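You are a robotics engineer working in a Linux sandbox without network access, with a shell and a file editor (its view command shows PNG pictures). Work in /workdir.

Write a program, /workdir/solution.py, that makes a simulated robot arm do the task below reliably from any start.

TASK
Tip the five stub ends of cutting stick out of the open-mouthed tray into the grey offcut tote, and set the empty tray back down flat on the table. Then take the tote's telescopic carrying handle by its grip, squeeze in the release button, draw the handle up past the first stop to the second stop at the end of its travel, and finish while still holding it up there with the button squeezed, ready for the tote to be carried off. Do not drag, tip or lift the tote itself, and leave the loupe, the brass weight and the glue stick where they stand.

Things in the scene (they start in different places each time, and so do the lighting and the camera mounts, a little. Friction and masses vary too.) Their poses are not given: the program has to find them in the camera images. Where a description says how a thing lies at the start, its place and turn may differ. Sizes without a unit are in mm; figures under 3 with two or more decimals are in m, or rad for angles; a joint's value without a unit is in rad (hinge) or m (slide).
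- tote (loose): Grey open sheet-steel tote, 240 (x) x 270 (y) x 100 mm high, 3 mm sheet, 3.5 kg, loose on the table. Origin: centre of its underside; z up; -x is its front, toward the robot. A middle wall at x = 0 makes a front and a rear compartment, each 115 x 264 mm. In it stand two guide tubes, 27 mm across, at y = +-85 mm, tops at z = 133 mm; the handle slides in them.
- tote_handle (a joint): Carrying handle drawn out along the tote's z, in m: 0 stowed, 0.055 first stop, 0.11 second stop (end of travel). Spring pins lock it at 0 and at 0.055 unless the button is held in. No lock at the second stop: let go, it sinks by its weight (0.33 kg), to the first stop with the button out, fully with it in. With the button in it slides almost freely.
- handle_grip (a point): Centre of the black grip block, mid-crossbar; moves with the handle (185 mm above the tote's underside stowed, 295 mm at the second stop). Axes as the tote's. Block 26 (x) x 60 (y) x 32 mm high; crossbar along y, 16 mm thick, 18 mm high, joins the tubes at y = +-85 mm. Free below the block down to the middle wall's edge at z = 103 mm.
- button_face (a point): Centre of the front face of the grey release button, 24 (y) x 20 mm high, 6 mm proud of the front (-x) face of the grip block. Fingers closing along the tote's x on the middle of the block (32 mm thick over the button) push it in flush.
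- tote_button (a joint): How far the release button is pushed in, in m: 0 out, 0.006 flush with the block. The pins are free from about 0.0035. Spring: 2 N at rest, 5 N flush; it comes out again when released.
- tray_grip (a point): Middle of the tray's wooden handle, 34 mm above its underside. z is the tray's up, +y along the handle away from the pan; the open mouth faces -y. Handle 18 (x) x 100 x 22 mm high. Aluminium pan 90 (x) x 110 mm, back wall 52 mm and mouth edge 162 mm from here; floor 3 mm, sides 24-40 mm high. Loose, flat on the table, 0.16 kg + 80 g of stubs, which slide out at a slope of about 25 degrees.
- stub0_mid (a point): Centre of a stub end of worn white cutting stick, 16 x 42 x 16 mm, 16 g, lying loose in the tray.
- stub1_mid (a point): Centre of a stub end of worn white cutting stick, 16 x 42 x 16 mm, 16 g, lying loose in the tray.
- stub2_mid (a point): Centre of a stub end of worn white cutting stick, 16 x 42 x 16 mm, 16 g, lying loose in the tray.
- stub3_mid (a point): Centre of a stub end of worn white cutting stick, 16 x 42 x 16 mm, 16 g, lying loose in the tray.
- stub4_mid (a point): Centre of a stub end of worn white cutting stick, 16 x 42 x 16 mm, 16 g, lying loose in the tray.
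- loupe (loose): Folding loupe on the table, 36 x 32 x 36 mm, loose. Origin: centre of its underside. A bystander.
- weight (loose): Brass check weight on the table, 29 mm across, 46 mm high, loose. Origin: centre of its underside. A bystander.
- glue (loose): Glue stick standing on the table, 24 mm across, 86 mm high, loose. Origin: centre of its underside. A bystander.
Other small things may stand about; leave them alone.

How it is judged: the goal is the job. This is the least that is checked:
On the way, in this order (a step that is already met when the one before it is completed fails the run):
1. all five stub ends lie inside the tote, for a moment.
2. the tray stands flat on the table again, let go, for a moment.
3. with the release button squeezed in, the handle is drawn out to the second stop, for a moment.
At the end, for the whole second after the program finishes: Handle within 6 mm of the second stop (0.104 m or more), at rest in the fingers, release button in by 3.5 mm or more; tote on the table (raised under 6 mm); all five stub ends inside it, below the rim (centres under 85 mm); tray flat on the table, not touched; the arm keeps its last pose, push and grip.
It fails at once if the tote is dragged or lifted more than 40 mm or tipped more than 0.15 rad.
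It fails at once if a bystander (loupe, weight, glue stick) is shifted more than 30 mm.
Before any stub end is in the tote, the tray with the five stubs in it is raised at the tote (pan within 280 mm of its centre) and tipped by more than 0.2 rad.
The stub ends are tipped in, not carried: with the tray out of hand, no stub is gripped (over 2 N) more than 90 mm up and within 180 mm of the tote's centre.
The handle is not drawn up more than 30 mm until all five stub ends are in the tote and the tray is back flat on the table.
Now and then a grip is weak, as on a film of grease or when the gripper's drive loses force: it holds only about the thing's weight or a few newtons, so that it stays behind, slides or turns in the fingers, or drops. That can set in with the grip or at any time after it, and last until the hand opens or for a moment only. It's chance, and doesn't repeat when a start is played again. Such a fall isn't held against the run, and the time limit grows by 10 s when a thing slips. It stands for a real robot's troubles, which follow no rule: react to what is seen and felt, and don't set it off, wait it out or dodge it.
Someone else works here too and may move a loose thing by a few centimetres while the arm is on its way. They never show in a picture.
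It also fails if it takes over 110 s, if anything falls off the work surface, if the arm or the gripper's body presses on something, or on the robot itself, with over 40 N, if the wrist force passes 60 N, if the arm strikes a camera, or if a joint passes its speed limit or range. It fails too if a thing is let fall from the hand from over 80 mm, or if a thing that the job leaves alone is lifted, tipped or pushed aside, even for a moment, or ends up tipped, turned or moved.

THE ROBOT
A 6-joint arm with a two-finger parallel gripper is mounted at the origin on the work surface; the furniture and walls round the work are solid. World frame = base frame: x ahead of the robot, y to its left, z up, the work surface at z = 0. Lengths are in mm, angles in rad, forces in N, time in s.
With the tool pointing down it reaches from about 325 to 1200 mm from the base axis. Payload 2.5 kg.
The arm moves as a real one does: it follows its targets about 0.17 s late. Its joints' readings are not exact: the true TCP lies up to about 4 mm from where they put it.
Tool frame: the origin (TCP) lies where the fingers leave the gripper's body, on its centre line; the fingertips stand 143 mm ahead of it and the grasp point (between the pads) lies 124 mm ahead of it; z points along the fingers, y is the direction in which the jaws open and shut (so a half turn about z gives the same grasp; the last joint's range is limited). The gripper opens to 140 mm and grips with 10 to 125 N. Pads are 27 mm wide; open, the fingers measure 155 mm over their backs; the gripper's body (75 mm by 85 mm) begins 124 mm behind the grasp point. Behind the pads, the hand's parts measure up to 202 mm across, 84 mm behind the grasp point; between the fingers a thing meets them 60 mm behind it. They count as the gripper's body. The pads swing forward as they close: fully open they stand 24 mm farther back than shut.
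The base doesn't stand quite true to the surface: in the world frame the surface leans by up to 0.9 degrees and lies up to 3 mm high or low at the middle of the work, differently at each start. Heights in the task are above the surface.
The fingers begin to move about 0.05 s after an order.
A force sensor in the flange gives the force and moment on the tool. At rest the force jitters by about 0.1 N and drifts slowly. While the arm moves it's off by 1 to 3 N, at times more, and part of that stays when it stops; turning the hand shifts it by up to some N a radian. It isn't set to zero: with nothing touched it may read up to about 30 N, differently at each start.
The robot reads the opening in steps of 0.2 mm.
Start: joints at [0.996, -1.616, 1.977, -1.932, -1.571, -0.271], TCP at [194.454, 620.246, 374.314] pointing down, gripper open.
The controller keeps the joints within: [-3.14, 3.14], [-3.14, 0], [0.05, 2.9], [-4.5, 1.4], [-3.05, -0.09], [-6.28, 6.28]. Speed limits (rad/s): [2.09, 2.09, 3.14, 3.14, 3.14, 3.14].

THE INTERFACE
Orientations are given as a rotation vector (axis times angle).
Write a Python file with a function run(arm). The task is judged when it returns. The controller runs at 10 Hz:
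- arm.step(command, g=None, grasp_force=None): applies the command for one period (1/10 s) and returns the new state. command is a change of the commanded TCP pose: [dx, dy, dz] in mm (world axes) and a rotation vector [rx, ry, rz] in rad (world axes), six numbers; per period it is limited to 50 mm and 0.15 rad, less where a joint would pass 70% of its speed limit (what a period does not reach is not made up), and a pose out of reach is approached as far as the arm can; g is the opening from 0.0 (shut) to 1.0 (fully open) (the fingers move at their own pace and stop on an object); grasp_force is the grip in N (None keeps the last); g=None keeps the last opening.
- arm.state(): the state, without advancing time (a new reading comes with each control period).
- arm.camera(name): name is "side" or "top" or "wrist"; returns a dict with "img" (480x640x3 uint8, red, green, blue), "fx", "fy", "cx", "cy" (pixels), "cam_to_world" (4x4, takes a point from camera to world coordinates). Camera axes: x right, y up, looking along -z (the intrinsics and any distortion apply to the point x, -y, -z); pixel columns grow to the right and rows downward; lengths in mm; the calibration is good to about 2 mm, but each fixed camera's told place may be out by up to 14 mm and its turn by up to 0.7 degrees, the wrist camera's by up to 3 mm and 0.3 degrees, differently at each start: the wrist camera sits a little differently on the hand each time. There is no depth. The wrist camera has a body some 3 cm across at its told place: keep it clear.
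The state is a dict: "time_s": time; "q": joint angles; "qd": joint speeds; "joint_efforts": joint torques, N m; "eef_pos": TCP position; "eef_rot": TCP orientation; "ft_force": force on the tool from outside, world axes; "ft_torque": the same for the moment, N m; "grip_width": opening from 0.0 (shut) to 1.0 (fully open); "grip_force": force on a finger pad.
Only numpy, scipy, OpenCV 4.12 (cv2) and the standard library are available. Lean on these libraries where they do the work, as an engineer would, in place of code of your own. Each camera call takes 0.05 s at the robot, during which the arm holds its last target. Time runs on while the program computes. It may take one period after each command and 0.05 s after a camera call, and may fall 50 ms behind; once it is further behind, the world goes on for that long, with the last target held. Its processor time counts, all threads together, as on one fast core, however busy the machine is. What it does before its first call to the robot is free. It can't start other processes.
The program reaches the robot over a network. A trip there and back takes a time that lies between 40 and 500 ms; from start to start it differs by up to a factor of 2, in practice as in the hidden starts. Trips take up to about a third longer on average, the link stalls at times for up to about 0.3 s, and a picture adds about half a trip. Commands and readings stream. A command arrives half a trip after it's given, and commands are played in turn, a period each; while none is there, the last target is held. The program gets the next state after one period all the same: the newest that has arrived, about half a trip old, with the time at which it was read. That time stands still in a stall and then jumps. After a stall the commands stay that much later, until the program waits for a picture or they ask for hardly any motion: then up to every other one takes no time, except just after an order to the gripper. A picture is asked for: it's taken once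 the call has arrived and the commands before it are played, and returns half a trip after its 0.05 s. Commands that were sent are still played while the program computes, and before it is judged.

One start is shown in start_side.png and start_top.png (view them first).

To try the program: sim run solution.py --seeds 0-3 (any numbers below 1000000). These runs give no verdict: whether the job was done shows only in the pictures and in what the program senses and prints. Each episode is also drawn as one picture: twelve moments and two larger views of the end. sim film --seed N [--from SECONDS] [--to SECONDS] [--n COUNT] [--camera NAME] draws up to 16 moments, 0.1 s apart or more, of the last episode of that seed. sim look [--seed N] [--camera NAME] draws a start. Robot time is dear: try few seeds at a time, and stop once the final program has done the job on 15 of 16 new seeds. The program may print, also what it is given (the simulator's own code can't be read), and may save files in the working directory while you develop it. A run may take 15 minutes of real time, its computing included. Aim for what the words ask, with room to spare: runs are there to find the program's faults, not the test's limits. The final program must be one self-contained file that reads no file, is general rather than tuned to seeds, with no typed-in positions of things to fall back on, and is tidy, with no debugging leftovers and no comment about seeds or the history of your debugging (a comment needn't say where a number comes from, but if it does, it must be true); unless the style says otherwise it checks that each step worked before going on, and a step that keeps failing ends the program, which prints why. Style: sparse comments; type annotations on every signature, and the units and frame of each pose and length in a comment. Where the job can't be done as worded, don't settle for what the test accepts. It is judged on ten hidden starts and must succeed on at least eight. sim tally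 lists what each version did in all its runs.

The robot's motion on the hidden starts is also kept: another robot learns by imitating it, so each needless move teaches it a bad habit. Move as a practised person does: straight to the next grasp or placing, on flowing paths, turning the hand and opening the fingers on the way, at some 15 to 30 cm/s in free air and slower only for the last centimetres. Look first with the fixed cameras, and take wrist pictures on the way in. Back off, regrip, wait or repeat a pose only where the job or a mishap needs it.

View /workdir/start_side.png

View /workdir/start_top.png

```bash
cd /workdir; ls -la; sim --help; sim run --help; sim look --help; sim film --help; python3 -V; nproc
```

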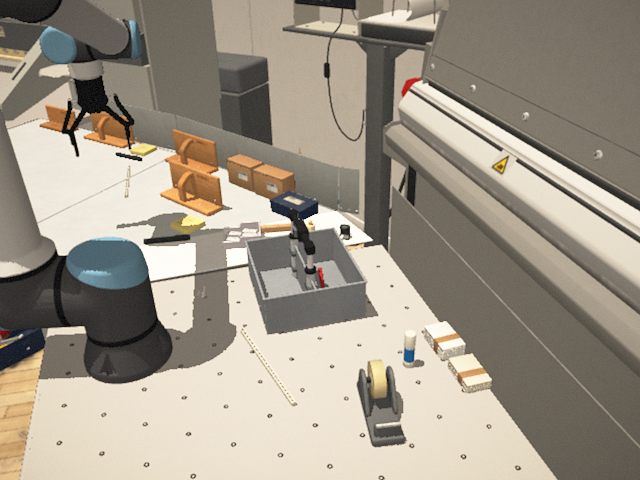

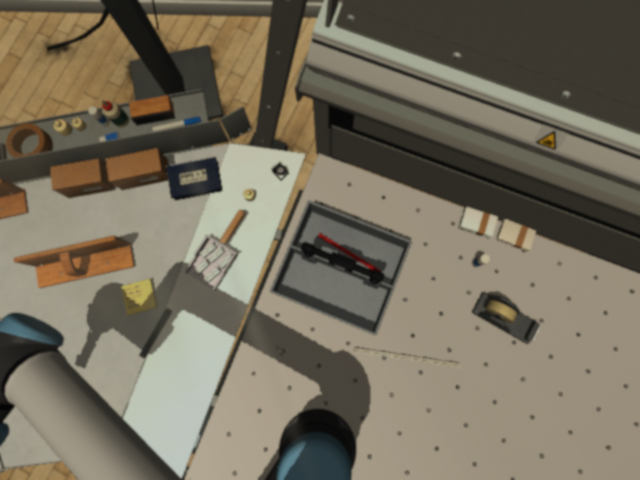

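```text
total 836
drwxr-xr-x  3 agent agent   4096 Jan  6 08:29 .
drwxr-xr-x 23 root  root    4096 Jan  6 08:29 ..
drwxr-xr-x  2 agent agent   4096 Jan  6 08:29 pics
-rw-r--r--  1 agent agent 506176 Jan  1  1970 start_side.png
-rw-r--r--  1 agent agent 332293 Jan  1  1970 start_top.png
usage: sim [-h] {run,look,film,tally} ...

positional arguments:
  {run,look,film,tally}

options:
  -h, --help            show this help message and exit
usage: sim run [-h] [--seeds SEEDS] [--film] program

positional arguments:
  program

options:
  -h, --help     show this help message and exit
  --seeds SEEDS
  --film
usage: sim look [-h] [--seed SEED] [--camera CAMERA]

options:
  -h, --help       show this help message and exit
  --seed SEED
  --camera CAMERA
usage: sim film [-h] [--seed SEED] [--from START] [--to STOP] [--n N]
                [--camera CAMERA]

options:
  -h, --help       show this help message and exit
  --seed SEED
  --from START
  --to STOP
  --n N
  --camera CAMERA
Python 3.13.15
4
```

```bash
cd /workdir; for s in 0 1 2; do sim look --seed $s; done; sim look --seed 0 --camera wrist; ls pics; sim tally; python3 -c "import scipy,cv2,numpy;print(scipy.__version__,numpy.__version__)"; pip list 2>/dev/null
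```

```text
picture: /workdir/pics/look_1.png
picture: /workdir/pics/look_2.png
picture: /workdir/pics/look_3.png
picture: /workdir/pics/look_4.png
look_1.png
look_2.png
look_3.png
look_4.png
no runs yet
1.16.1 2.3.5
```

View /workdir/pics/look_1.png

View /workdir/pics/look_2.png

View /workdir/pics/look_3.png

View /workdir/pics/look_4.png

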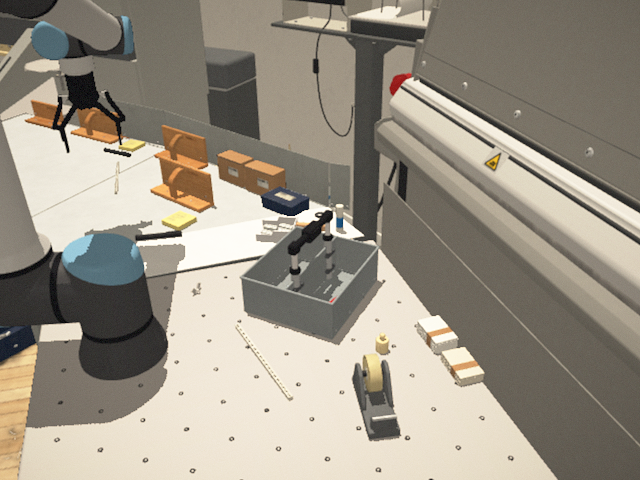

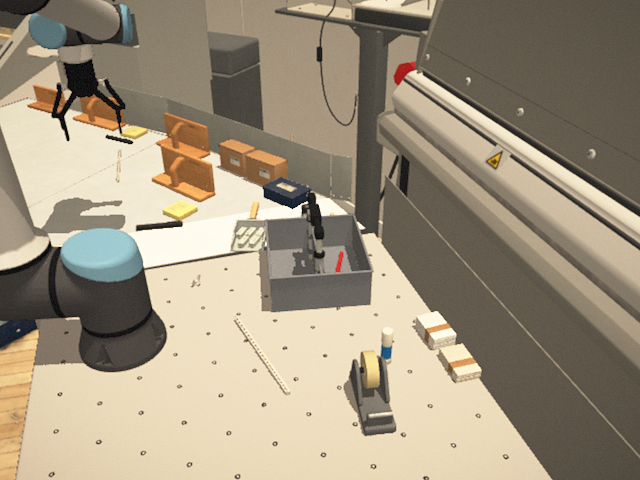

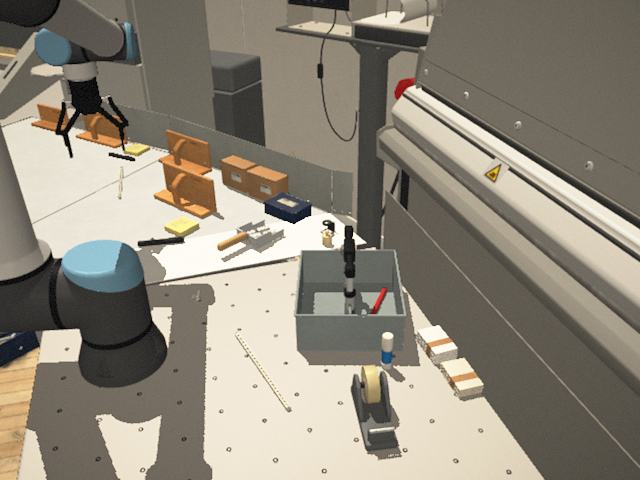

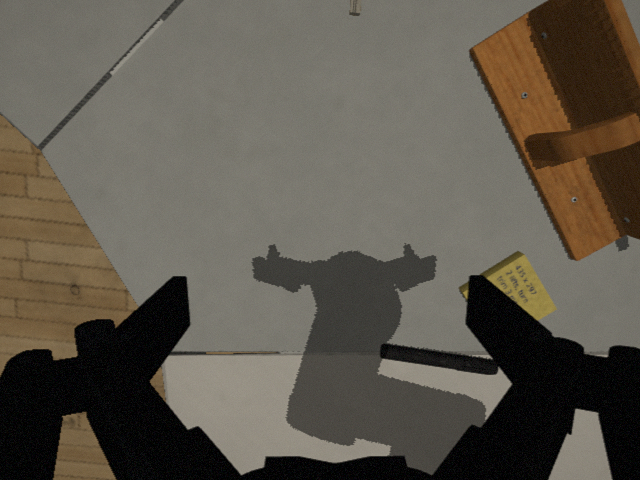

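```bash
cd /workdir; mkdir -p data dev; cat > dev/grab.py <<'E'
import numpy as np, pickle, time, os
def run(arm):
    s=arm.state(); print(s)
    d={'state':s}
    for n in ('top','side','wrist'):
        c=arm.camera(n); d[n]=c
        print(n,{k:v for k,v in c.items() if k!='img'}, arm.state()['time_s'])
    k=len(os.listdir('/workdir/data'))
    pickle.dump(d,open('/workdir/data/g_%d_%d.pkl'%(k,int(d['top']['img'].sum())%10000),'wb'))
E
time sim run dev/grab.py --seeds 0-1; ls data pics
for s in $(seq 0 15); do sim look --seed $s --camera top; done
```

```text
seed 0: ran (2.63 s)
  peaks (forces smoothed over 0.04 s; joint_speed as a share of its limit): {'wrist_N': 0.03, 'joint_speed': 0.0}
  printed:
    {'time_s': 0.0, 'q': array([ 0.99599809, -1.61630085,  1.97740359, -1.93189936, -1.57080045,
           -0.27100479]), 'qd': array([ 0.00154022, -0.00067599, -0.00316709, -0.00105662, -0.00301004,
           -0.00015349]), 'joint_efforts': array([ 2.20408440e-02, -4.09429615e+01, -4.44937822e+01, -4.23382924e+00,
           -1.88301209e-02,  1.40244423e-03]), 'eef_pos': array([194.45464277, 620.24406469, 374.31172319]), 'eef_rot': array([2.53199406e+00, 1.85972764e+00, 2.73134769e-06]), 'ft_force': array([  9.23176968,  17.78489821, -29.79234681]), 'ft_torque': array([ 0.45659882, -0.55826825, -0.19045589]), 'grip_force': 0.0, 'grip_width': 0.999692857142857}
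    top {'fx': 545.3702552620229, 'fy': 545.3702552620229, 'cx': 325.142794408496, 'cy': 226.9928951515503, 'cam_to_world': array([[-3.08938266e-03,  9.85196986e-01, -1.71398234e-01,
             3.22071228e+02],
           [-9.99972962e-01, -4.18738703e-03, -6.04499786e-03,
             1.93765284e+00],
           [-6.67322441e-03,  1.71374924e-01,  9.85183284e-01,
             1.42941814e+03],
           [ 0.00000000e+00,  0.00000000e+00,  0.00000000e+00,
             1.00000000e+00]])} 0.2667
    side {'fx': 593.507152187693, 'fy': 593.507152187693, 'cx': 315.9549576404864, 'cy': 228.94644307375515, 'cam_to_world': array([[ 7.99313782e-01,  3.16125628e-01, -5.11040181e-01,
            -2.58522881e+02],
           [-6.00035845e-01,  3.73927969e-01, -7.07202134e-01,
            -1.09479271e+03],
           [-3.24725019e-02,  8.71918839e-01,  4.88572487e-01,
             8.72206385e+02],
           [ 0.00000000e+00,  0.00000000e+00,  0.00000000e+00,
             1.00000000e+00]])} 0.775
    wrist {'fx': 420.15236573554284, 'fy': 420.15236573554284, 'cx': 323.7752520791427, 'cy': 239.52196422027086, 'cam_to_world': array([[ 9.54184972e-01,  2.91359675e-01,  6.81218008e-02,
             2.16673828e+02],
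           [-2.99217329e-01,  9.28994632e-01,  2.17802579e-01,
             6.93642444e+02],
           [ 1.74101502e-04, -2.28207171e-01,  9.73612580e-01,
             4.56160037e+02],
           [ 0.00000000e+00,  0.00000000e+00,  0.00000000e+00,
             1.00000000e+00]])} 1.1917
seed 1: ran (2.73 s)
  peaks (forces smoothed over 0.04 s; joint_speed as a share of its limit): {'wrist_N': 0.04, 'joint_speed': 0.0}
  printed:
    {'time_s': 0.0, 'q': array([ 0.99600036, -1.61629882,  1.97740024, -1.93190149, -1.57079987,
           -0.27099878]), 'qd': array([-0.00050825,  0.00055648, -0.00189369, -0.00067375,  0.00418391,
            0.00219843]), 'joint_efforts': array([-6.67695787e-01, -3.98022497e+01, -4.47440368e+01, -4.26688873e+00,
           -2.68257263e-02,  3.61596871e-03]), 'eef_pos': array([194.45435842, 620.24647125, 374.31289926]), 'eef_rot': array([2.53199897e+00, 1.85972394e+00, 7.47287044e-06]), 'ft_force': array([  2.65991381, -16.92531852,  -7.6815624 ]), 'ft_torque': array([-0.18201096,  0.06588563, -0.18941684]), 'grip_force': 0.0, 'grip_width': 0.999692857142857}
    top {'fx': 545.3702552620229, 'fy': 545.3702552620229, 'cx': 325.142794408496, 'cy': 226.9928951515503, 'cam_to_world': array([[-1.88313571e-02,  9.90552478e-01, -1.35835080e-01,
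             3.29179629e+02],
           [-9.99822623e-01, -1.87003755e-02,  2.24031653e-03,
             7.36411549e+00],
           [-3.21015908e-04,  1.35853174e-01,  9.90728930e-01,
             1.41826111e+03],
           [ 0.00000000e+00,  0.00000000e+00,  0.00000000e+00,
             1.00000000e+00]])} 0.3167
    side {'fx': 593.507152187693, 'fy': 593.507152187693, 'cx': 315.9549576404864, 'cy': 228.94644307375515, 'cam_to_world': array([[ 8.03227808e-01,  3.28208043e-01, -4.97096136e-01,
            -2.29662071e+02],
           [-5.95330871e-01,  4.14078397e-01, -6.88563893e-01,
            -1.08256764e+03],
           [-2.01554372e-02,  8.49010342e-01,  5.27991663e-01,
             9.12863410e+02],
           [ 0.00000000e+00,  0.00000000e+00,  0.00000000e+00,
             1.00000000e+00]])} 0.8417
    wrist {'fx': 420.15236573554284, 'fy': 420.15236573554284, 'cx': 323.7752520791427, 'cy': 239.52196422027086, 'cam_to_world': array([[ 9.54185010e-01,  2.91359564e-01,  6.81217359e-02,
             2.16676885e+02],
           [-2.99217206e-01,  9.28994643e-01,  2.17802701e-01,
             6.93641185e+02],
           [ 1.74172341e-04, -2.28207268e-01,  9.73612558e-01,
             4.56158883e+02],
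           [ 0.00000000e+00,  0.00000000e+00,  0.00000000e+00,
             1.00000000e+00]])} 1.3
2 run
data:
g_0_2392.pkl
g_1_3301.pkl

pics:
look_1.png
look_2.png
look_3.png
look_4.png
picture: /workdir/pics/look_5.png
picture: /workdir/pics/look_6.png
picture: /workdir/pics/look_7.png
picture: /workdir/pics/look_8.png
picture: /workdir/pics/look_9.png
picture: /workdir/pics/look_10.png
picture: /workdir/pics/look_11.png
picture: /workdir/pics/look_12.png
picture: /workdir/pics/look_13.png
picture: /workdir/pics/look_14.png
picture: /workdir/pics/look_15.png
picture: /workdir/pics/look_16.png
picture: /workdir/pics/look_17.png
picture: /workdir/pics/look_18.png
picture: /workdir/pics/look_19.png
picture: /workdir/pics/look_20.png

real	0m4.506s
user	0m0.030s
sys	0m0.000s
```

```bash
cd /workdir; cat > dev/m.py <<'E'
import cv2,numpy as np
ims=[cv2.imread(f'pics/look_{i}.png') for i in range(5,21)]
print(ims[0].shape)
cv2.imwrite('dev/a.png',np.vstack([np.hstack(ims[r*2:r*2+2]) for r in range(2)]))
c=[i[90:390,100:520] for i in ims]
cv2.imwrite('dev/b.png',np.vstack([np.hstack(c[r*4:r*4+4]) for r in range(4)]))
E
python3 dev/m.py
```

View /workdir/dev/a.png

View /workdir/dev/b.png

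```text
(480, 640, 3)
```

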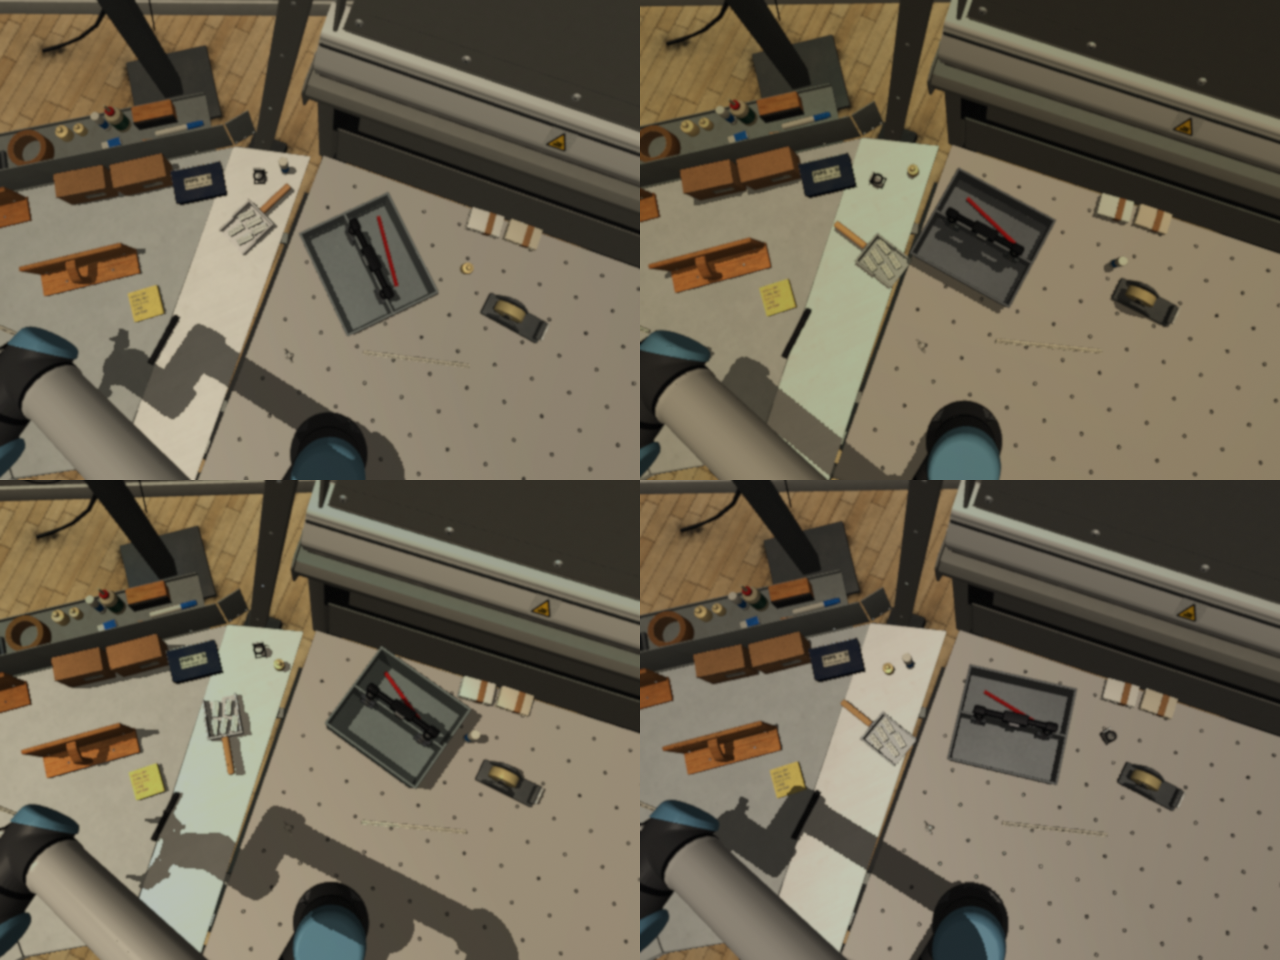

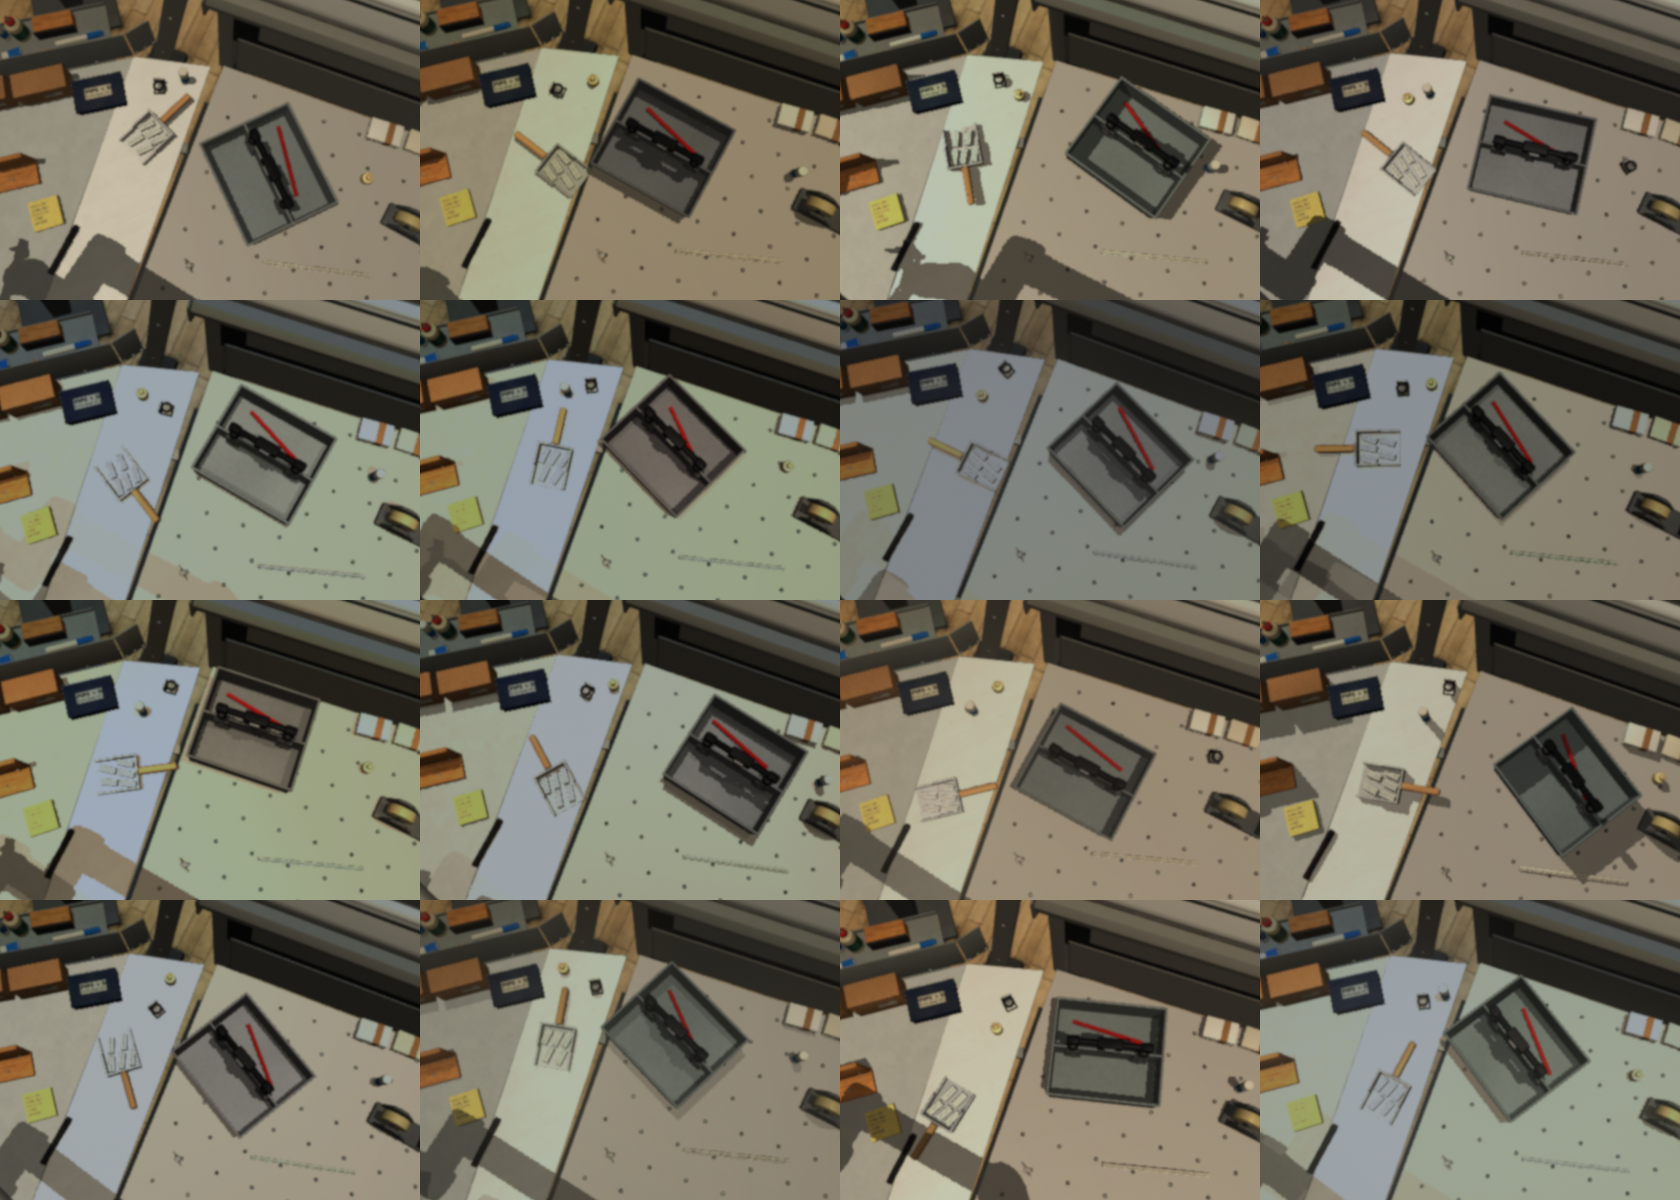

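```bash
cd /workdir; cat > dev/r.py <<'E'
import cv2,numpy as np,pickle,glob
def proj(c,P):
    T=c['cam_to_world'];p=(P-T[:3,3])@T[:3,:3]
    return np.stack([c['cx']+c['fx']*p[...,0]/-p[...,2],c['cy']+c['fy']*p[...,1]/p[...,2]],-1)
out=[]
for f in sorted(glob.glob('data/g_*'))[:1]:
  d=pickle.load(open(f,'rb'))
  for n in('top','side'):
    c=d[n]
    X,Y=np.meshgrid(np.arange(1050,50,-1.5),np.arange(700,-600,-1.5),indexing='ij')
    uv=proj(c,np.stack([X,Y,0*X],-1)).astype(np.float32)
    im=cv2.remap(c['img'][...,::-1].copy(),uv[...,0],uv[...,1],cv2.INTER_CUBIC)
    for x in range(100,1050,100):
        r=int((1050-x)/1.5);im[r,::3]=(0,255,0);cv2.putText(im,str(x),(0,r),0,.4,(0,0,255))
    for y in range(-500,700,100):
        r=int((700-y)/1.5);im[::3,r]=(0,255,0);cv2.putText(im,str(y),(r,10),0,.4,(0,0,255))
    out.append(im)
cv2.imwrite('dev/a.png',np.vstack(out))
from scipy.spatial.transform import Rotation as R
def fk(q):
    T=np.diag([-1.,-1,1,1])
    for th,d,a,al in zip(q,[181,0,0,174,120,217.4],[0,-613,-571,0,0,0],[np.pi/2,0,0,np.pi/2,-np.pi/2,0]):
        c,s,ca,sa=np.cos(th),np.sin(th),np.cos(al),np.sin(al)
        T=T@np.array([[c,-s*ca,s*sa,a*c],[s,c*ca,-c*sa,a*s],[0,sa,ca,d],[0,0,0,1]])
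    return T
s=d['state'];print(fk(s['q']).round(3),R.from_rotvec(s['eef_rot']).as_matrix().round(3))
E
python3 dev/r.py
```

View /workdir/dev/a.png

```text
[[ 9.54000e-01 -2.99000e-01  0.00000e+00  1.94455e+02]
 [-2.99000e-01 -9.54000e-01 -0.00000e+00  6.20244e+02]
 [ 0.00000e+00  0.00000e+00 -1.00000e+00  3.74228e+02]
 [ 0.00000e+00  0.00000e+00  0.00000e+00  1.00000e+00]] [[ 0.299  0.954  0.   ]
 [ 0.954 -0.299 -0.   ]
 [-0.     0.    -1.   ]]
```

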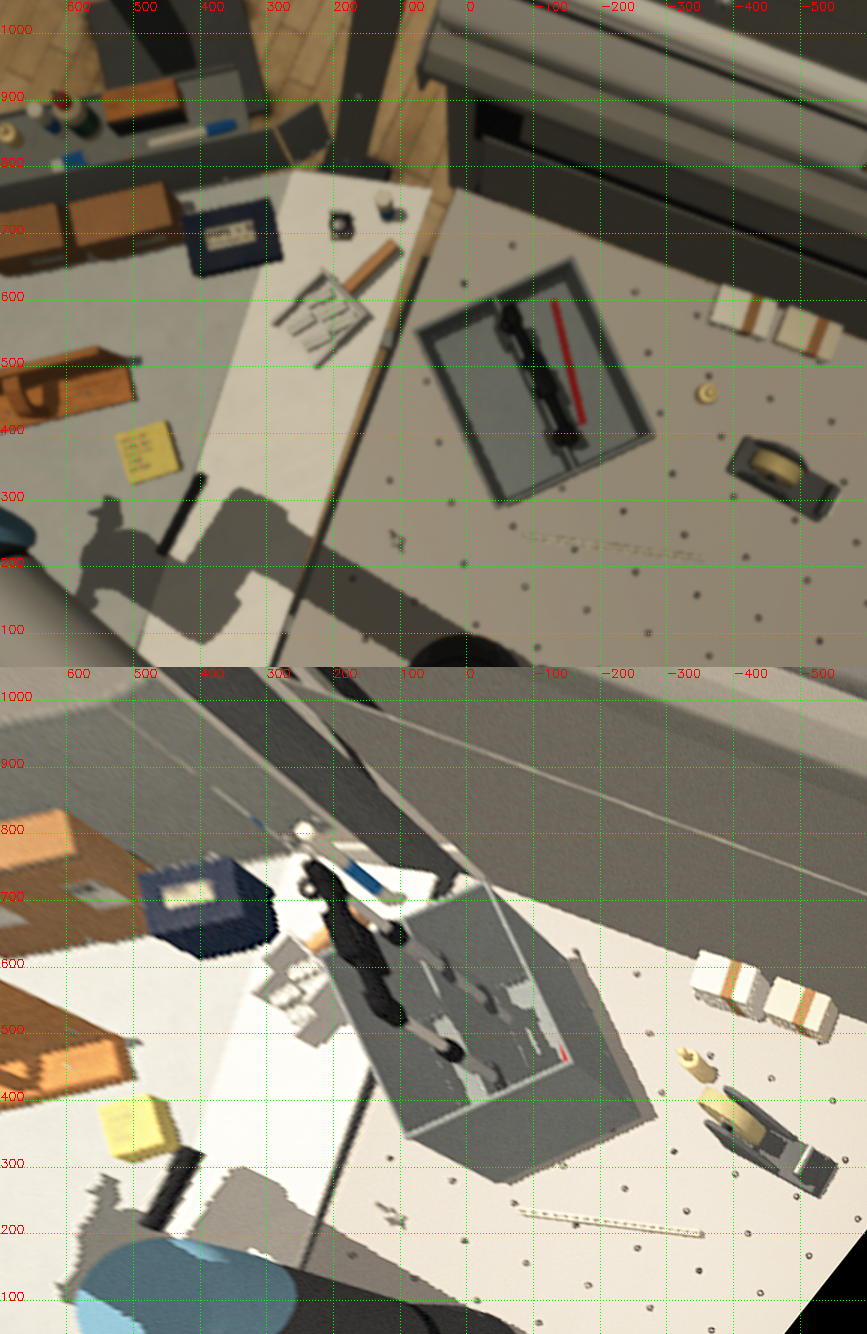

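```bash
cd /workdir; cat > dev/hover.py <<'E'
import numpy as np, pickle
from scipy.spatial.transform import Rotation as R
def down(psi): return R.from_euler('z',psi)*R.from_euler('x',np.pi)
def run(arm):
    s=arm.state(); P=[s['eef_pos'].copy(),R.from_rotvec(s['eef_rot'])]
    log=[];pics=[]
    def go(p,r,g=None,hold=8):
        d=np.array(p)-P[0]; w=(r*P[1].inv()).as_rotvec()
        n=int(max(np.linalg.norm(d)/20,np.linalg.norm(w)/.08,5))+1
        u=(1-np.cos(np.linspace(0,np.pi,n+1)))/2
        for k in np.diff(u):
            s=arm.step(np.r_[d*k,w*k],g);P[0]=P[0]+d*k;log.append((P[0].copy(),s))
        P[1]=r
        for k in range(hold): log.append((P[0].copy(),arm.step(np.zeros(6))))
    def pic(n='wrist'):
        c=arm.camera(n);pics.append((n,c,arm.state()))
    pic('top');pic()
    r=down(np.radians(131))
    go([620,153,330],r,.45);pic()
    go([620,153,240],r,.45);pic()
    go([620,153,240],r,.13);pic()
    go([620,153,400],r,.6,0)
    r=down(np.radians(25))
    go([464,-95,480],r,.6);pic();pic('top');pic('side')
    go([464,-95,380],r,.6);pic()
    go([464,-95,380],r*R.from_euler('y',-.5),.6);pic()
    pickle.dump((log,pics),open('/workdir/data/hover.pkl','wb'))
E
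sim run dev/hover.py --seeds 0; cat > dev/m.py <<'E'
import cv2,numpy as np,pickle
np.set_printoptions(precision=2,suppress=True,linewidth=200)
log,pics=pickle.load(open('data/hover.pkl','rb'))
ims=[c['img'][...,::-1] for n,c,s in pics]
cv2.imwrite('dev/a.png',np.vstack([np.hstack(ims[2+r*2:4+r*2]) for r in range(4)]))
for p,s in log[:110]: print('%.2f'%s['time_s'],p,s['eef_pos'],s['ft_force'],s['ft_torque']*10,'%.1f'%(s['grip_width']*140))
E
python3 dev/m.py
```

View /workdir/dev/a.png

```text
seed 0: ran (19.64 s)
  peaks (forces smoothed over 0.04 s; joint_speed as a share of its limit): {'wrist_N': 1.39, 'joint_speed': 0.33}
seed 0 drawn, picture: /workdir/pics/film_3_0.png
1 run
0.85 [195.48 619.12 374.21] [194.45 620.25 374.31] [  9.21  17.74 -29.76] [ 4.61 -5.49 -1.79] 140.0
0.94 [198.54 615.76 373.89] [194.45 620.25 374.31] [  9.08  17.34 -29.68] [ 4.54 -5.62 -2.17] 140.0
1.07 [203.62 610.18 373.36] [194.46 620.25 374.31] [  8.95  17.7  -29.82] [ 4.64 -5.56 -1.92] 140.0
1.18 [210.65 602.46 372.63] [194.69 620.   374.3 ] [  9.27  17.48 -30.35] [ 4.89 -5.54 -1.81] 119.7
1.25 [219.58 592.66 371.7 ] [195.41 619.21 374.22] [  8.86  18.09 -30.16] [ 5.09 -5.24 -1.86] 101.0
1.37 [230.31 580.87 370.58] [198.28 616.06 373.92] [  8.26  19.65 -30.23] [ 5.07 -5.07 -1.93] 71.8
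1.44 [242.75 567.21 369.28] [201.46 612.6  373.59] [  8.56  17.9  -30.2 ] [ 5.32 -5.06 -2.01] 63.1
1.55 [256.77 551.82 367.82] [207.99 605.49 372.93] [  8.29  18.85 -29.79] [ 5.23 -5.   -1.9 ] 63.0
1.64 [272.25 534.83 366.21] [215.27 597.57 372.19] [  9.17  18.38 -28.44] [ 5.28 -5.3  -2.13] 63.0
1.77 [289.02 516.42 364.46] [228.63 583.02 370.82] [  7.85  19.69 -30.26] [ 5.31 -5.06 -1.93] 63.0
1.88 [306.93 496.75 362.6 ] [241.71 568.72 369.43] [  9.02  17.78 -30.31] [ 4.82 -5.83 -1.97] 63.0
1.94 [325.8  476.03 360.63] [248.5  561.35 368.81] [  9.21  18.32 -30.36] [ 5.15 -5.19 -2.05] 63.0
2.08 [345.46 454.44 358.59] [265.12 543.13 367.01] [  7.27  18.47 -30.32] [ 5.55 -4.58 -1.91] 63.0
2.17 [365.72 432.2  356.48] [279.19 527.86 365.6 ] [  6.54  18.61 -30.49] [ 5.65 -4.99 -1.97] 63.0
2.27 [386.37 409.52 354.33] [297.63 507.8  363.71] [  7.73  19.33 -29.25] [ 5.79 -4.63 -1.94] 63.0
2.34 [407.23 386.62 352.16] [309.68 494.65 362.45] [  7.51  19.37 -30.12] [ 5.58 -4.97 -1.71] 63.0
2.45 [428.08 363.72 349.98] [330.2  472.28 360.35] [  6.23  19.46 -30.41] [ 5.74 -4.97 -1.91] 63.0
2.56 [448.74 341.04 347.83] [351.56 448.9  358.09] [  6.12  18.19 -29.03] [ 5.8  -5.01 -1.8 ] 63.0
2.67 [468.99 318.81 345.72] [373.55 424.83 355.78] [  5.79  18.27 -30.29] [ 5.98 -4.89 -1.83] 63.0
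2.73 [488.65 297.22 343.68] [387.29 409.79 354.35] [  6.61  18.95 -31.79] [ 5.67 -4.9  -1.78] 63.0
2.87 [507.53 276.49 341.71] [414.95 379.46 351.46] [  5.26  16.77 -29.45] [ 5.83 -4.67 -1.87] 63.0
2.97 [525.44 256.83 339.85] [435.63 356.76 349.3 ] [  5.52  18.31 -28.85] [ 6.   -4.86 -1.81] 63.0
3.02 [542.21 238.41 338.1 ] [447.58 343.63 348.06] [  4.72  15.95 -27.89] [ 5.81 -4.96 -1.77] 63.0
3.18 [557.68 221.43 336.49] [479.23 308.81 344.73] [  4.11  16.45 -30.61] [ 6.18 -4.65 -1.85] 63.0
3.24 [571.7  206.03 335.03] [490.49 296.39 343.58] [  4.76  16.53 -29.42] [ 5.9  -4.84 -1.67] 63.0
3.38 [584.14 192.37 333.73] [515.13 269.19 341.03] [  3.14  15.94 -30.51] [ 6.05 -4.59 -1.51] 63.0
3.46 [594.88 180.59 332.62] [529.64 253.17 339.52] [  3.71  17.19 -29.28] [ 6.11 -4.34 -1.69] 63.0
3.57 [603.8  170.78 331.69] [547.25 233.69 337.68] [  3.53  14.81 -29.97] [ 5.88 -4.37 -1.59] 63.0
3.67 [610.84 163.06 330.95] [562.76 216.48 336.04] [  2.31  16.   -29.97] [ 6.03 -4.34 -1.58] 63.0
3.76 [615.91 157.49 330.43] [573.09 205.01 334.95] [  3.59  16.   -29.18] [ 6.44 -4.21 -1.54] 63.0
3.87 [618.98 154.12 330.11] [585.64 191.13 333.64] [  3.57  16.23 -30.43] [ 6.05 -4.16 -1.44] 63.0
3.97 [620. 153. 330.] [595.82 179.86 332.57] [  2.63  15.76 -30.52] [ 6.1  -4.15 -1.44] 63.0
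4.04 [620. 153. 330.] [602.34 172.62 331.92] [  2.88  15.87 -29.26] [ 6.06 -4.08 -1.41] 63.0
4.18 [620. 153. 330.] [611.84 162.08 330.86] [  2.95  14.69 -30.18] [ 6.19 -4.22 -1.35] 63.0
4.27 [620. 153. 330.] [615.61 157.89 330.45] [  3.22  14.89 -29.77] [ 5.95 -4.3  -1.33] 63.0
4.38 [620. 153. 330.] [618.6  154.56 330.13] [  1.92  15.6  -30.38] [ 6.17 -4.02 -1.23] 63.0
4.47 [620. 153. 330.] [619.52 153.54 330.03] [  2.64  16.27 -30.37] [ 6.4  -3.77 -1.3 ] 63.0
4.58 [620. 153. 330.] [619.85 153.16 330.  ] [  2.31  15.82 -30.06] [ 6.4  -3.65 -1.34] 63.0
4.67 [620. 153. 330.] [619.96 153.05 330.  ] [  2.18  15.94 -30.21] [ 6.49 -3.73 -1.54] 63.0
4.75 [620. 153. 330.] [619.98 153.02 330.  ] [  2.29  15.5  -29.5 ] [ 6.5  -3.4  -1.29] 63.0
5.34 [620.   153.   323.97] [620. 153. 330.] [  2.29  15.6  -29.7 ] [ 6.51 -3.73 -1.49] 63.0
5.45 [620.  153.  307.5] [620. 153. 330.] [  2.18  15.88 -29.8 ] [ 6.61 -3.49 -1.44] 63.0
5.54 [620. 153. 285.] [620. 153. 330.] [  2.33  15.52 -30.26] [ 6.63 -3.6  -1.33] 63.0
5.63 [620.  153.  262.5] [620.07 153.01 329.43] [  1.83  15.96 -29.13] [ 6.54 -3.6  -1.36] 63.0
5.73 [620.   153.   246.03] [620.24 153.01 324.92] [  3.39  15.18 -26.95] [ 6.43 -3.66 -1.22] 63.0
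5.84 [620. 153. 240.] [620.27 153.01 312.75] [  3.38  15.04 -28.92] [ 6.55 -3.63 -1.23] 63.0
5.96 [620. 153. 240.] [620.51 153.   292.3 ] [  3.25  15.93 -28.73] [ 6.45 -3.77 -1.29] 63.0
6.05 [620. 153. 240.] [620.41 152.99 273.53] [  2.41  15.67 -29.75] [ 6.4  -3.6  -1.33] 63.0
6.15 [620. 153. 240.] [620.1  152.98 256.14] [  2.37  15.94 -30.37] [ 6.68 -3.64 -1.48] 63.0
6.25 [620. 153. 240.] [619.93 152.98 245.91] [  1.77  15.47 -30.69] [ 6.42 -3.47 -1.27] 63.0
6.35 [620. 153. 240.] [619.88 152.99 241.72] [  2.48  15.98 -29.58] [ 6.76 -3.71 -1.36] 63.0
6.45 [620. 153. 240.] [619.95 153.   240.49] [  2.44  15.96 -29.7 ] [ 6.46 -3.64 -1.38] 63.0
6.54 [620. 153. 240.] [619.98 153.   240.16] [  2.41  15.85 -29.48] [ 6.51 -3.65 -1.25] 63.0
6.65 [620. 153. 240.] [619.99 153.   240.04] [  2.42  15.75 -29.78] [ 6.67 -3.76 -1.25] 63.0
7.24 [620. 153. 240.] [620. 153. 240.] [  2.7   15.98 -29.53] [ 6.48 -3.7  -1.37] 63.0
7.35 [620. 153. 240.] [620. 153. 240.] [  2.7   16.37 -29.22] [ 6.63 -3.49 -1.36] 63.0
7.43 [620. 153. 240.] [620. 153. 240.] [  2.55  15.85 -29.4 ] [ 6.58 -3.59 -1.38] 63.0
7.53 [620. 153. 240.] [620. 153. 240.] [  2.47  15.97 -29.66] [ 6.6  -3.71 -1.35] 42.7
7.64 [620. 153. 240.] [620. 153. 240.] [  2.68  16.05 -29.41] [ 6.56 -3.64 -1.29] 18.9
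7.74 [620. 153. 240.] [620. 153. 240.] [  2.51  15.93 -29.37] [ 6.51 -3.71 -1.22] 18.2
7.85 [620. 153. 240.] [620. 153. 240.] [  2.4   15.8  -29.69] [ 6.52 -3.69 -1.41] 18.2
7.94 [620. 153. 240.] [620. 153. 240.] [  2.57  16.17 -29.45] [ 6.59 -3.63 -1.33] 18.2
8.04 [620. 153. 240.] [620. 153. 240.] [  2.31  16.14 -29.56] [ 6.58 -3.61 -1.21] 18.2
8.14 [620. 153. 240.] [620. 153. 240.] [  2.59  15.93 -29.18] [ 6.66 -3.67 -1.34] 18.2
8.23 [620. 153. 240.] [620. 153. 240.] [  2.81  16.   -29.36] [ 6.41 -3.61 -1.19] 18.2
8.29 [620. 153. 240.] [620. 153. 240.] [  2.54  16.09 -29.7 ] [ 6.54 -3.67 -1.36] 18.2
8.44 [620. 153. 240.] [620. 153. 240.] [  2.27  16.16 -29.52] [ 6.64 -3.52 -1.37] 18.2
8.53 [620. 153. 240.] [620. 153. 240.] [  2.26  15.92 -29.46] [ 6.47 -3.72 -1.36] 18.2
9.11 [620.   153.   246.09] [620. 153. 240.] [  2.4   15.8  -29.43] [ 6.64 -3.58 -1.53] 18.2
9.20 [620.   153.   263.43] [620. 153. 240.] [  2.53  15.93 -29.62] [ 6.6  -3.56 -1.45] 18.2
9.28 [620.   153.   289.39] [620. 153. 240.] [  2.56  16.19 -29.26] [ 6.64 -3.58 -1.38] 18.2
9.40 [620. 153. 320.] [619.9  153.   241.43] [  2.28  15.65 -29.95] [ 6.51 -3.63 -1.19] 40.5
9.45 [620.   153.   350.61] [619.86 152.99 243.64] [  2.42  15.79 -30.89] [ 6.47 -3.51 -1.23] 53.1
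9.60 [620.   153.   376.57] [619.96 152.98 260.66] [  3.77  14.74 -29.92] [ 6.36 -3.66 -1.36] 83.7
9.70 [620.   153.   393.91] [620.21 152.97 281.46] [  2.86  15.93 -31.38] [ 6.35 -3.88 -1.33] 84.1
9.77 [620. 153. 400.] [620.47 152.97 299.1 ] [  1.91  16.41 -30.29] [ 6.38 -3.48 -1.47] 84.1
9.89 [619.33 151.94 400.34] [620.84 152.98 334.07] [  1.03  15.5  -29.88] [ 6.41 -3.74 -1.33] 84.1
10.00 [617.34 148.77 401.36] [620.73 152.99 361.12] [  2.46  16.95 -30.04] [ 6.49 -3.7  -1.31] 84.1
10.08 [614.06 143.56 403.04] [620.65 152.99 378.58] [  2.96  16.71 -28.56] [ 6.78 -3.41 -1.32] 84.1
10.20 [609.55 136.39 405.36] [620.37 152.91 393.43] [  2.14  16.12 -29.34] [ 6.71 -3.78 -1.24] 84.1
10.31 [603.88 127.38 408.27] [619.58 152.02 398.56] [  2.73  15.34 -29.82] [ 6.88 -3.93 -1.3 ] 84.1
10.38 [597.15 116.68 411.72] [618.61 150.64 399.97] [  2.9   16.01 -29.89] [ 7.06 -4.02 -1.32] 84.1
10.50 [589.48 104.49 415.65] [615.5  145.79 402.12] [  3.23  16.35 -29.15] [ 7.   -4.09 -1.33] 84.1
10.59 [581.  91. 420.] [612.07 140.31 404.  ] [  3.63  16.91 -29.38] [ 7.01 -4.32 -1.49] 84.1
10.68 [571.85  76.45 424.69] [607.66 133.24 406.33] [  4.48  16.72 -28.52] [ 6.81 -4.36 -1.36] 84.1
10.80 [562.19  61.09 429.65] [600.7  122.08 409.95] [  2.86  15.74 -29.72] [ 6.67 -4.61 -1.52] 84.1
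10.91 [552.18  45.19 434.78] [593.03 109.77 413.95] [  6.12  16.65 -30.25] [ 6.57 -4.79 -1.57] 84.1
11.00 [542.  29. 440.] [585.73  98.07 417.73] [  5.51  17.51 -30.86] [ 6.18 -4.98 -1.85] 84.1
11.09 [531.82  12.81 445.22] [577.8   85.38 421.84] [  6.01  16.51 -30.18] [ 5.88 -5.07 -1.83] 84.1
11.18 [521.81  -3.09 450.35] [570.14  73.13 425.79] [  4.46  18.64 -30.53] [ 5.58 -4.95 -1.77] 84.1
11.31 [512.15 -18.45 455.31] [557.24  52.5  432.46] [  7.06  17.04 -29.55] [ 5.28 -5.56 -1.91] 84.1
11.38 [503. -33. 460.] [549.75  40.56 436.31] [  7.48  17.59 -30.07] [ 5.2  -5.53 -2.01] 84.1
11.51 [494.52 -46.49 464.35] [537.13  20.45 442.79] [  9.25  18.03 -31.75] [ 4.49 -5.86 -2.08] 84.1
11.55 [486.85 -58.68 468.28] [532.93  13.77 444.94] [  8.98  18.01 -30.28] [ 4.43 -5.49 -1.89] 84.1
11.70 [480.12 -69.38 471.73] [518.13  -9.73 452.52] [  9.91  16.57 -29.39] [ 3.78 -5.86 -1.88] 84.1
11.79 [474.45 -78.39 474.64] [509.5  -23.4  456.93] [ 10.61  16.66 -29.93] [ 3.37 -5.68 -2.07] 84.1
11.90 [469.94 -85.56 476.96] [499.91 -38.57 461.82] [ 12.75  16.06 -30.07] [ 3.01 -5.92 -2.13] 84.1
11.99 [466.66 -90.77 478.64] [492.44 -50.37 465.62] [ 12.5   16.44 -29.99] [ 2.67 -5.62 -1.81] 84.1
12.07 [464.67 -93.94 479.66] [486.27 -60.1  468.76] [ 13.11  16.68 -30.11] [ 2.44 -5.37 -1.73] 84.1
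12.16 [464. -95. 480.] [480.76 -68.77 471.56] [ 13.08  16.09 -30.8 ] [ 2.21 -5.23 -1.77] 84.1
12.29 [464. -95. 480.] [473.49 -80.2  475.25] [ 13.24  15.61 -30.21] [ 1.91 -5.36 -1.6 ] 84.1
12.38 [464. -95. 480.] [470.01 -85.65 477.01] [ 13.11  15.23 -30.48] [ 1.72 -5.14 -1.59] 84.1
12.49 [464. -95. 480.] [466.64 -90.92 478.71] [ 13.74  15.71 -29.53] [ 1.71 -5.39 -1.81] 84.1
12.60 [464. -95. 480.] [464.93 -93.59 479.57] [ 14.48  15.23 -29.47] [ 1.82 -5.23 -1.52] 84.1
12.70 [464. -95. 480.] [464.31 -94.56 479.88] [ 14.08  14.78 -30.04] [ 1.97 -5.48 -1.52] 84.1
12.77 [464. -95. 480.] [464.14 -94.8  479.95] [ 14.08  14.87 -29.79] [ 1.97 -5.36 -1.75] 84.1
12.91 [464. -95. 480.] [464.02 -94.96 479.99] [ 14.16  14.87 -29.96] [ 2.09 -5.42 -1.65] 84.1
12.97 [464. -95. 480.] [464.01 -94.98 480.  ] [ 14.26  15.16 -30.01] [ 2.13 -5.38 -1.54] 84.1
14.50 [464.  -95.  473.3] [464. -95. 480.] [ 14.18  15.23 -29.9 ] [ 2.08 -5.33 -1.73] 84.1
14.60 [464. -95. 455.] [464. -95. 480.] [ 14.37  15.41 -29.63] [ 2.05 -5.3  -1.8 ] 84.1
```

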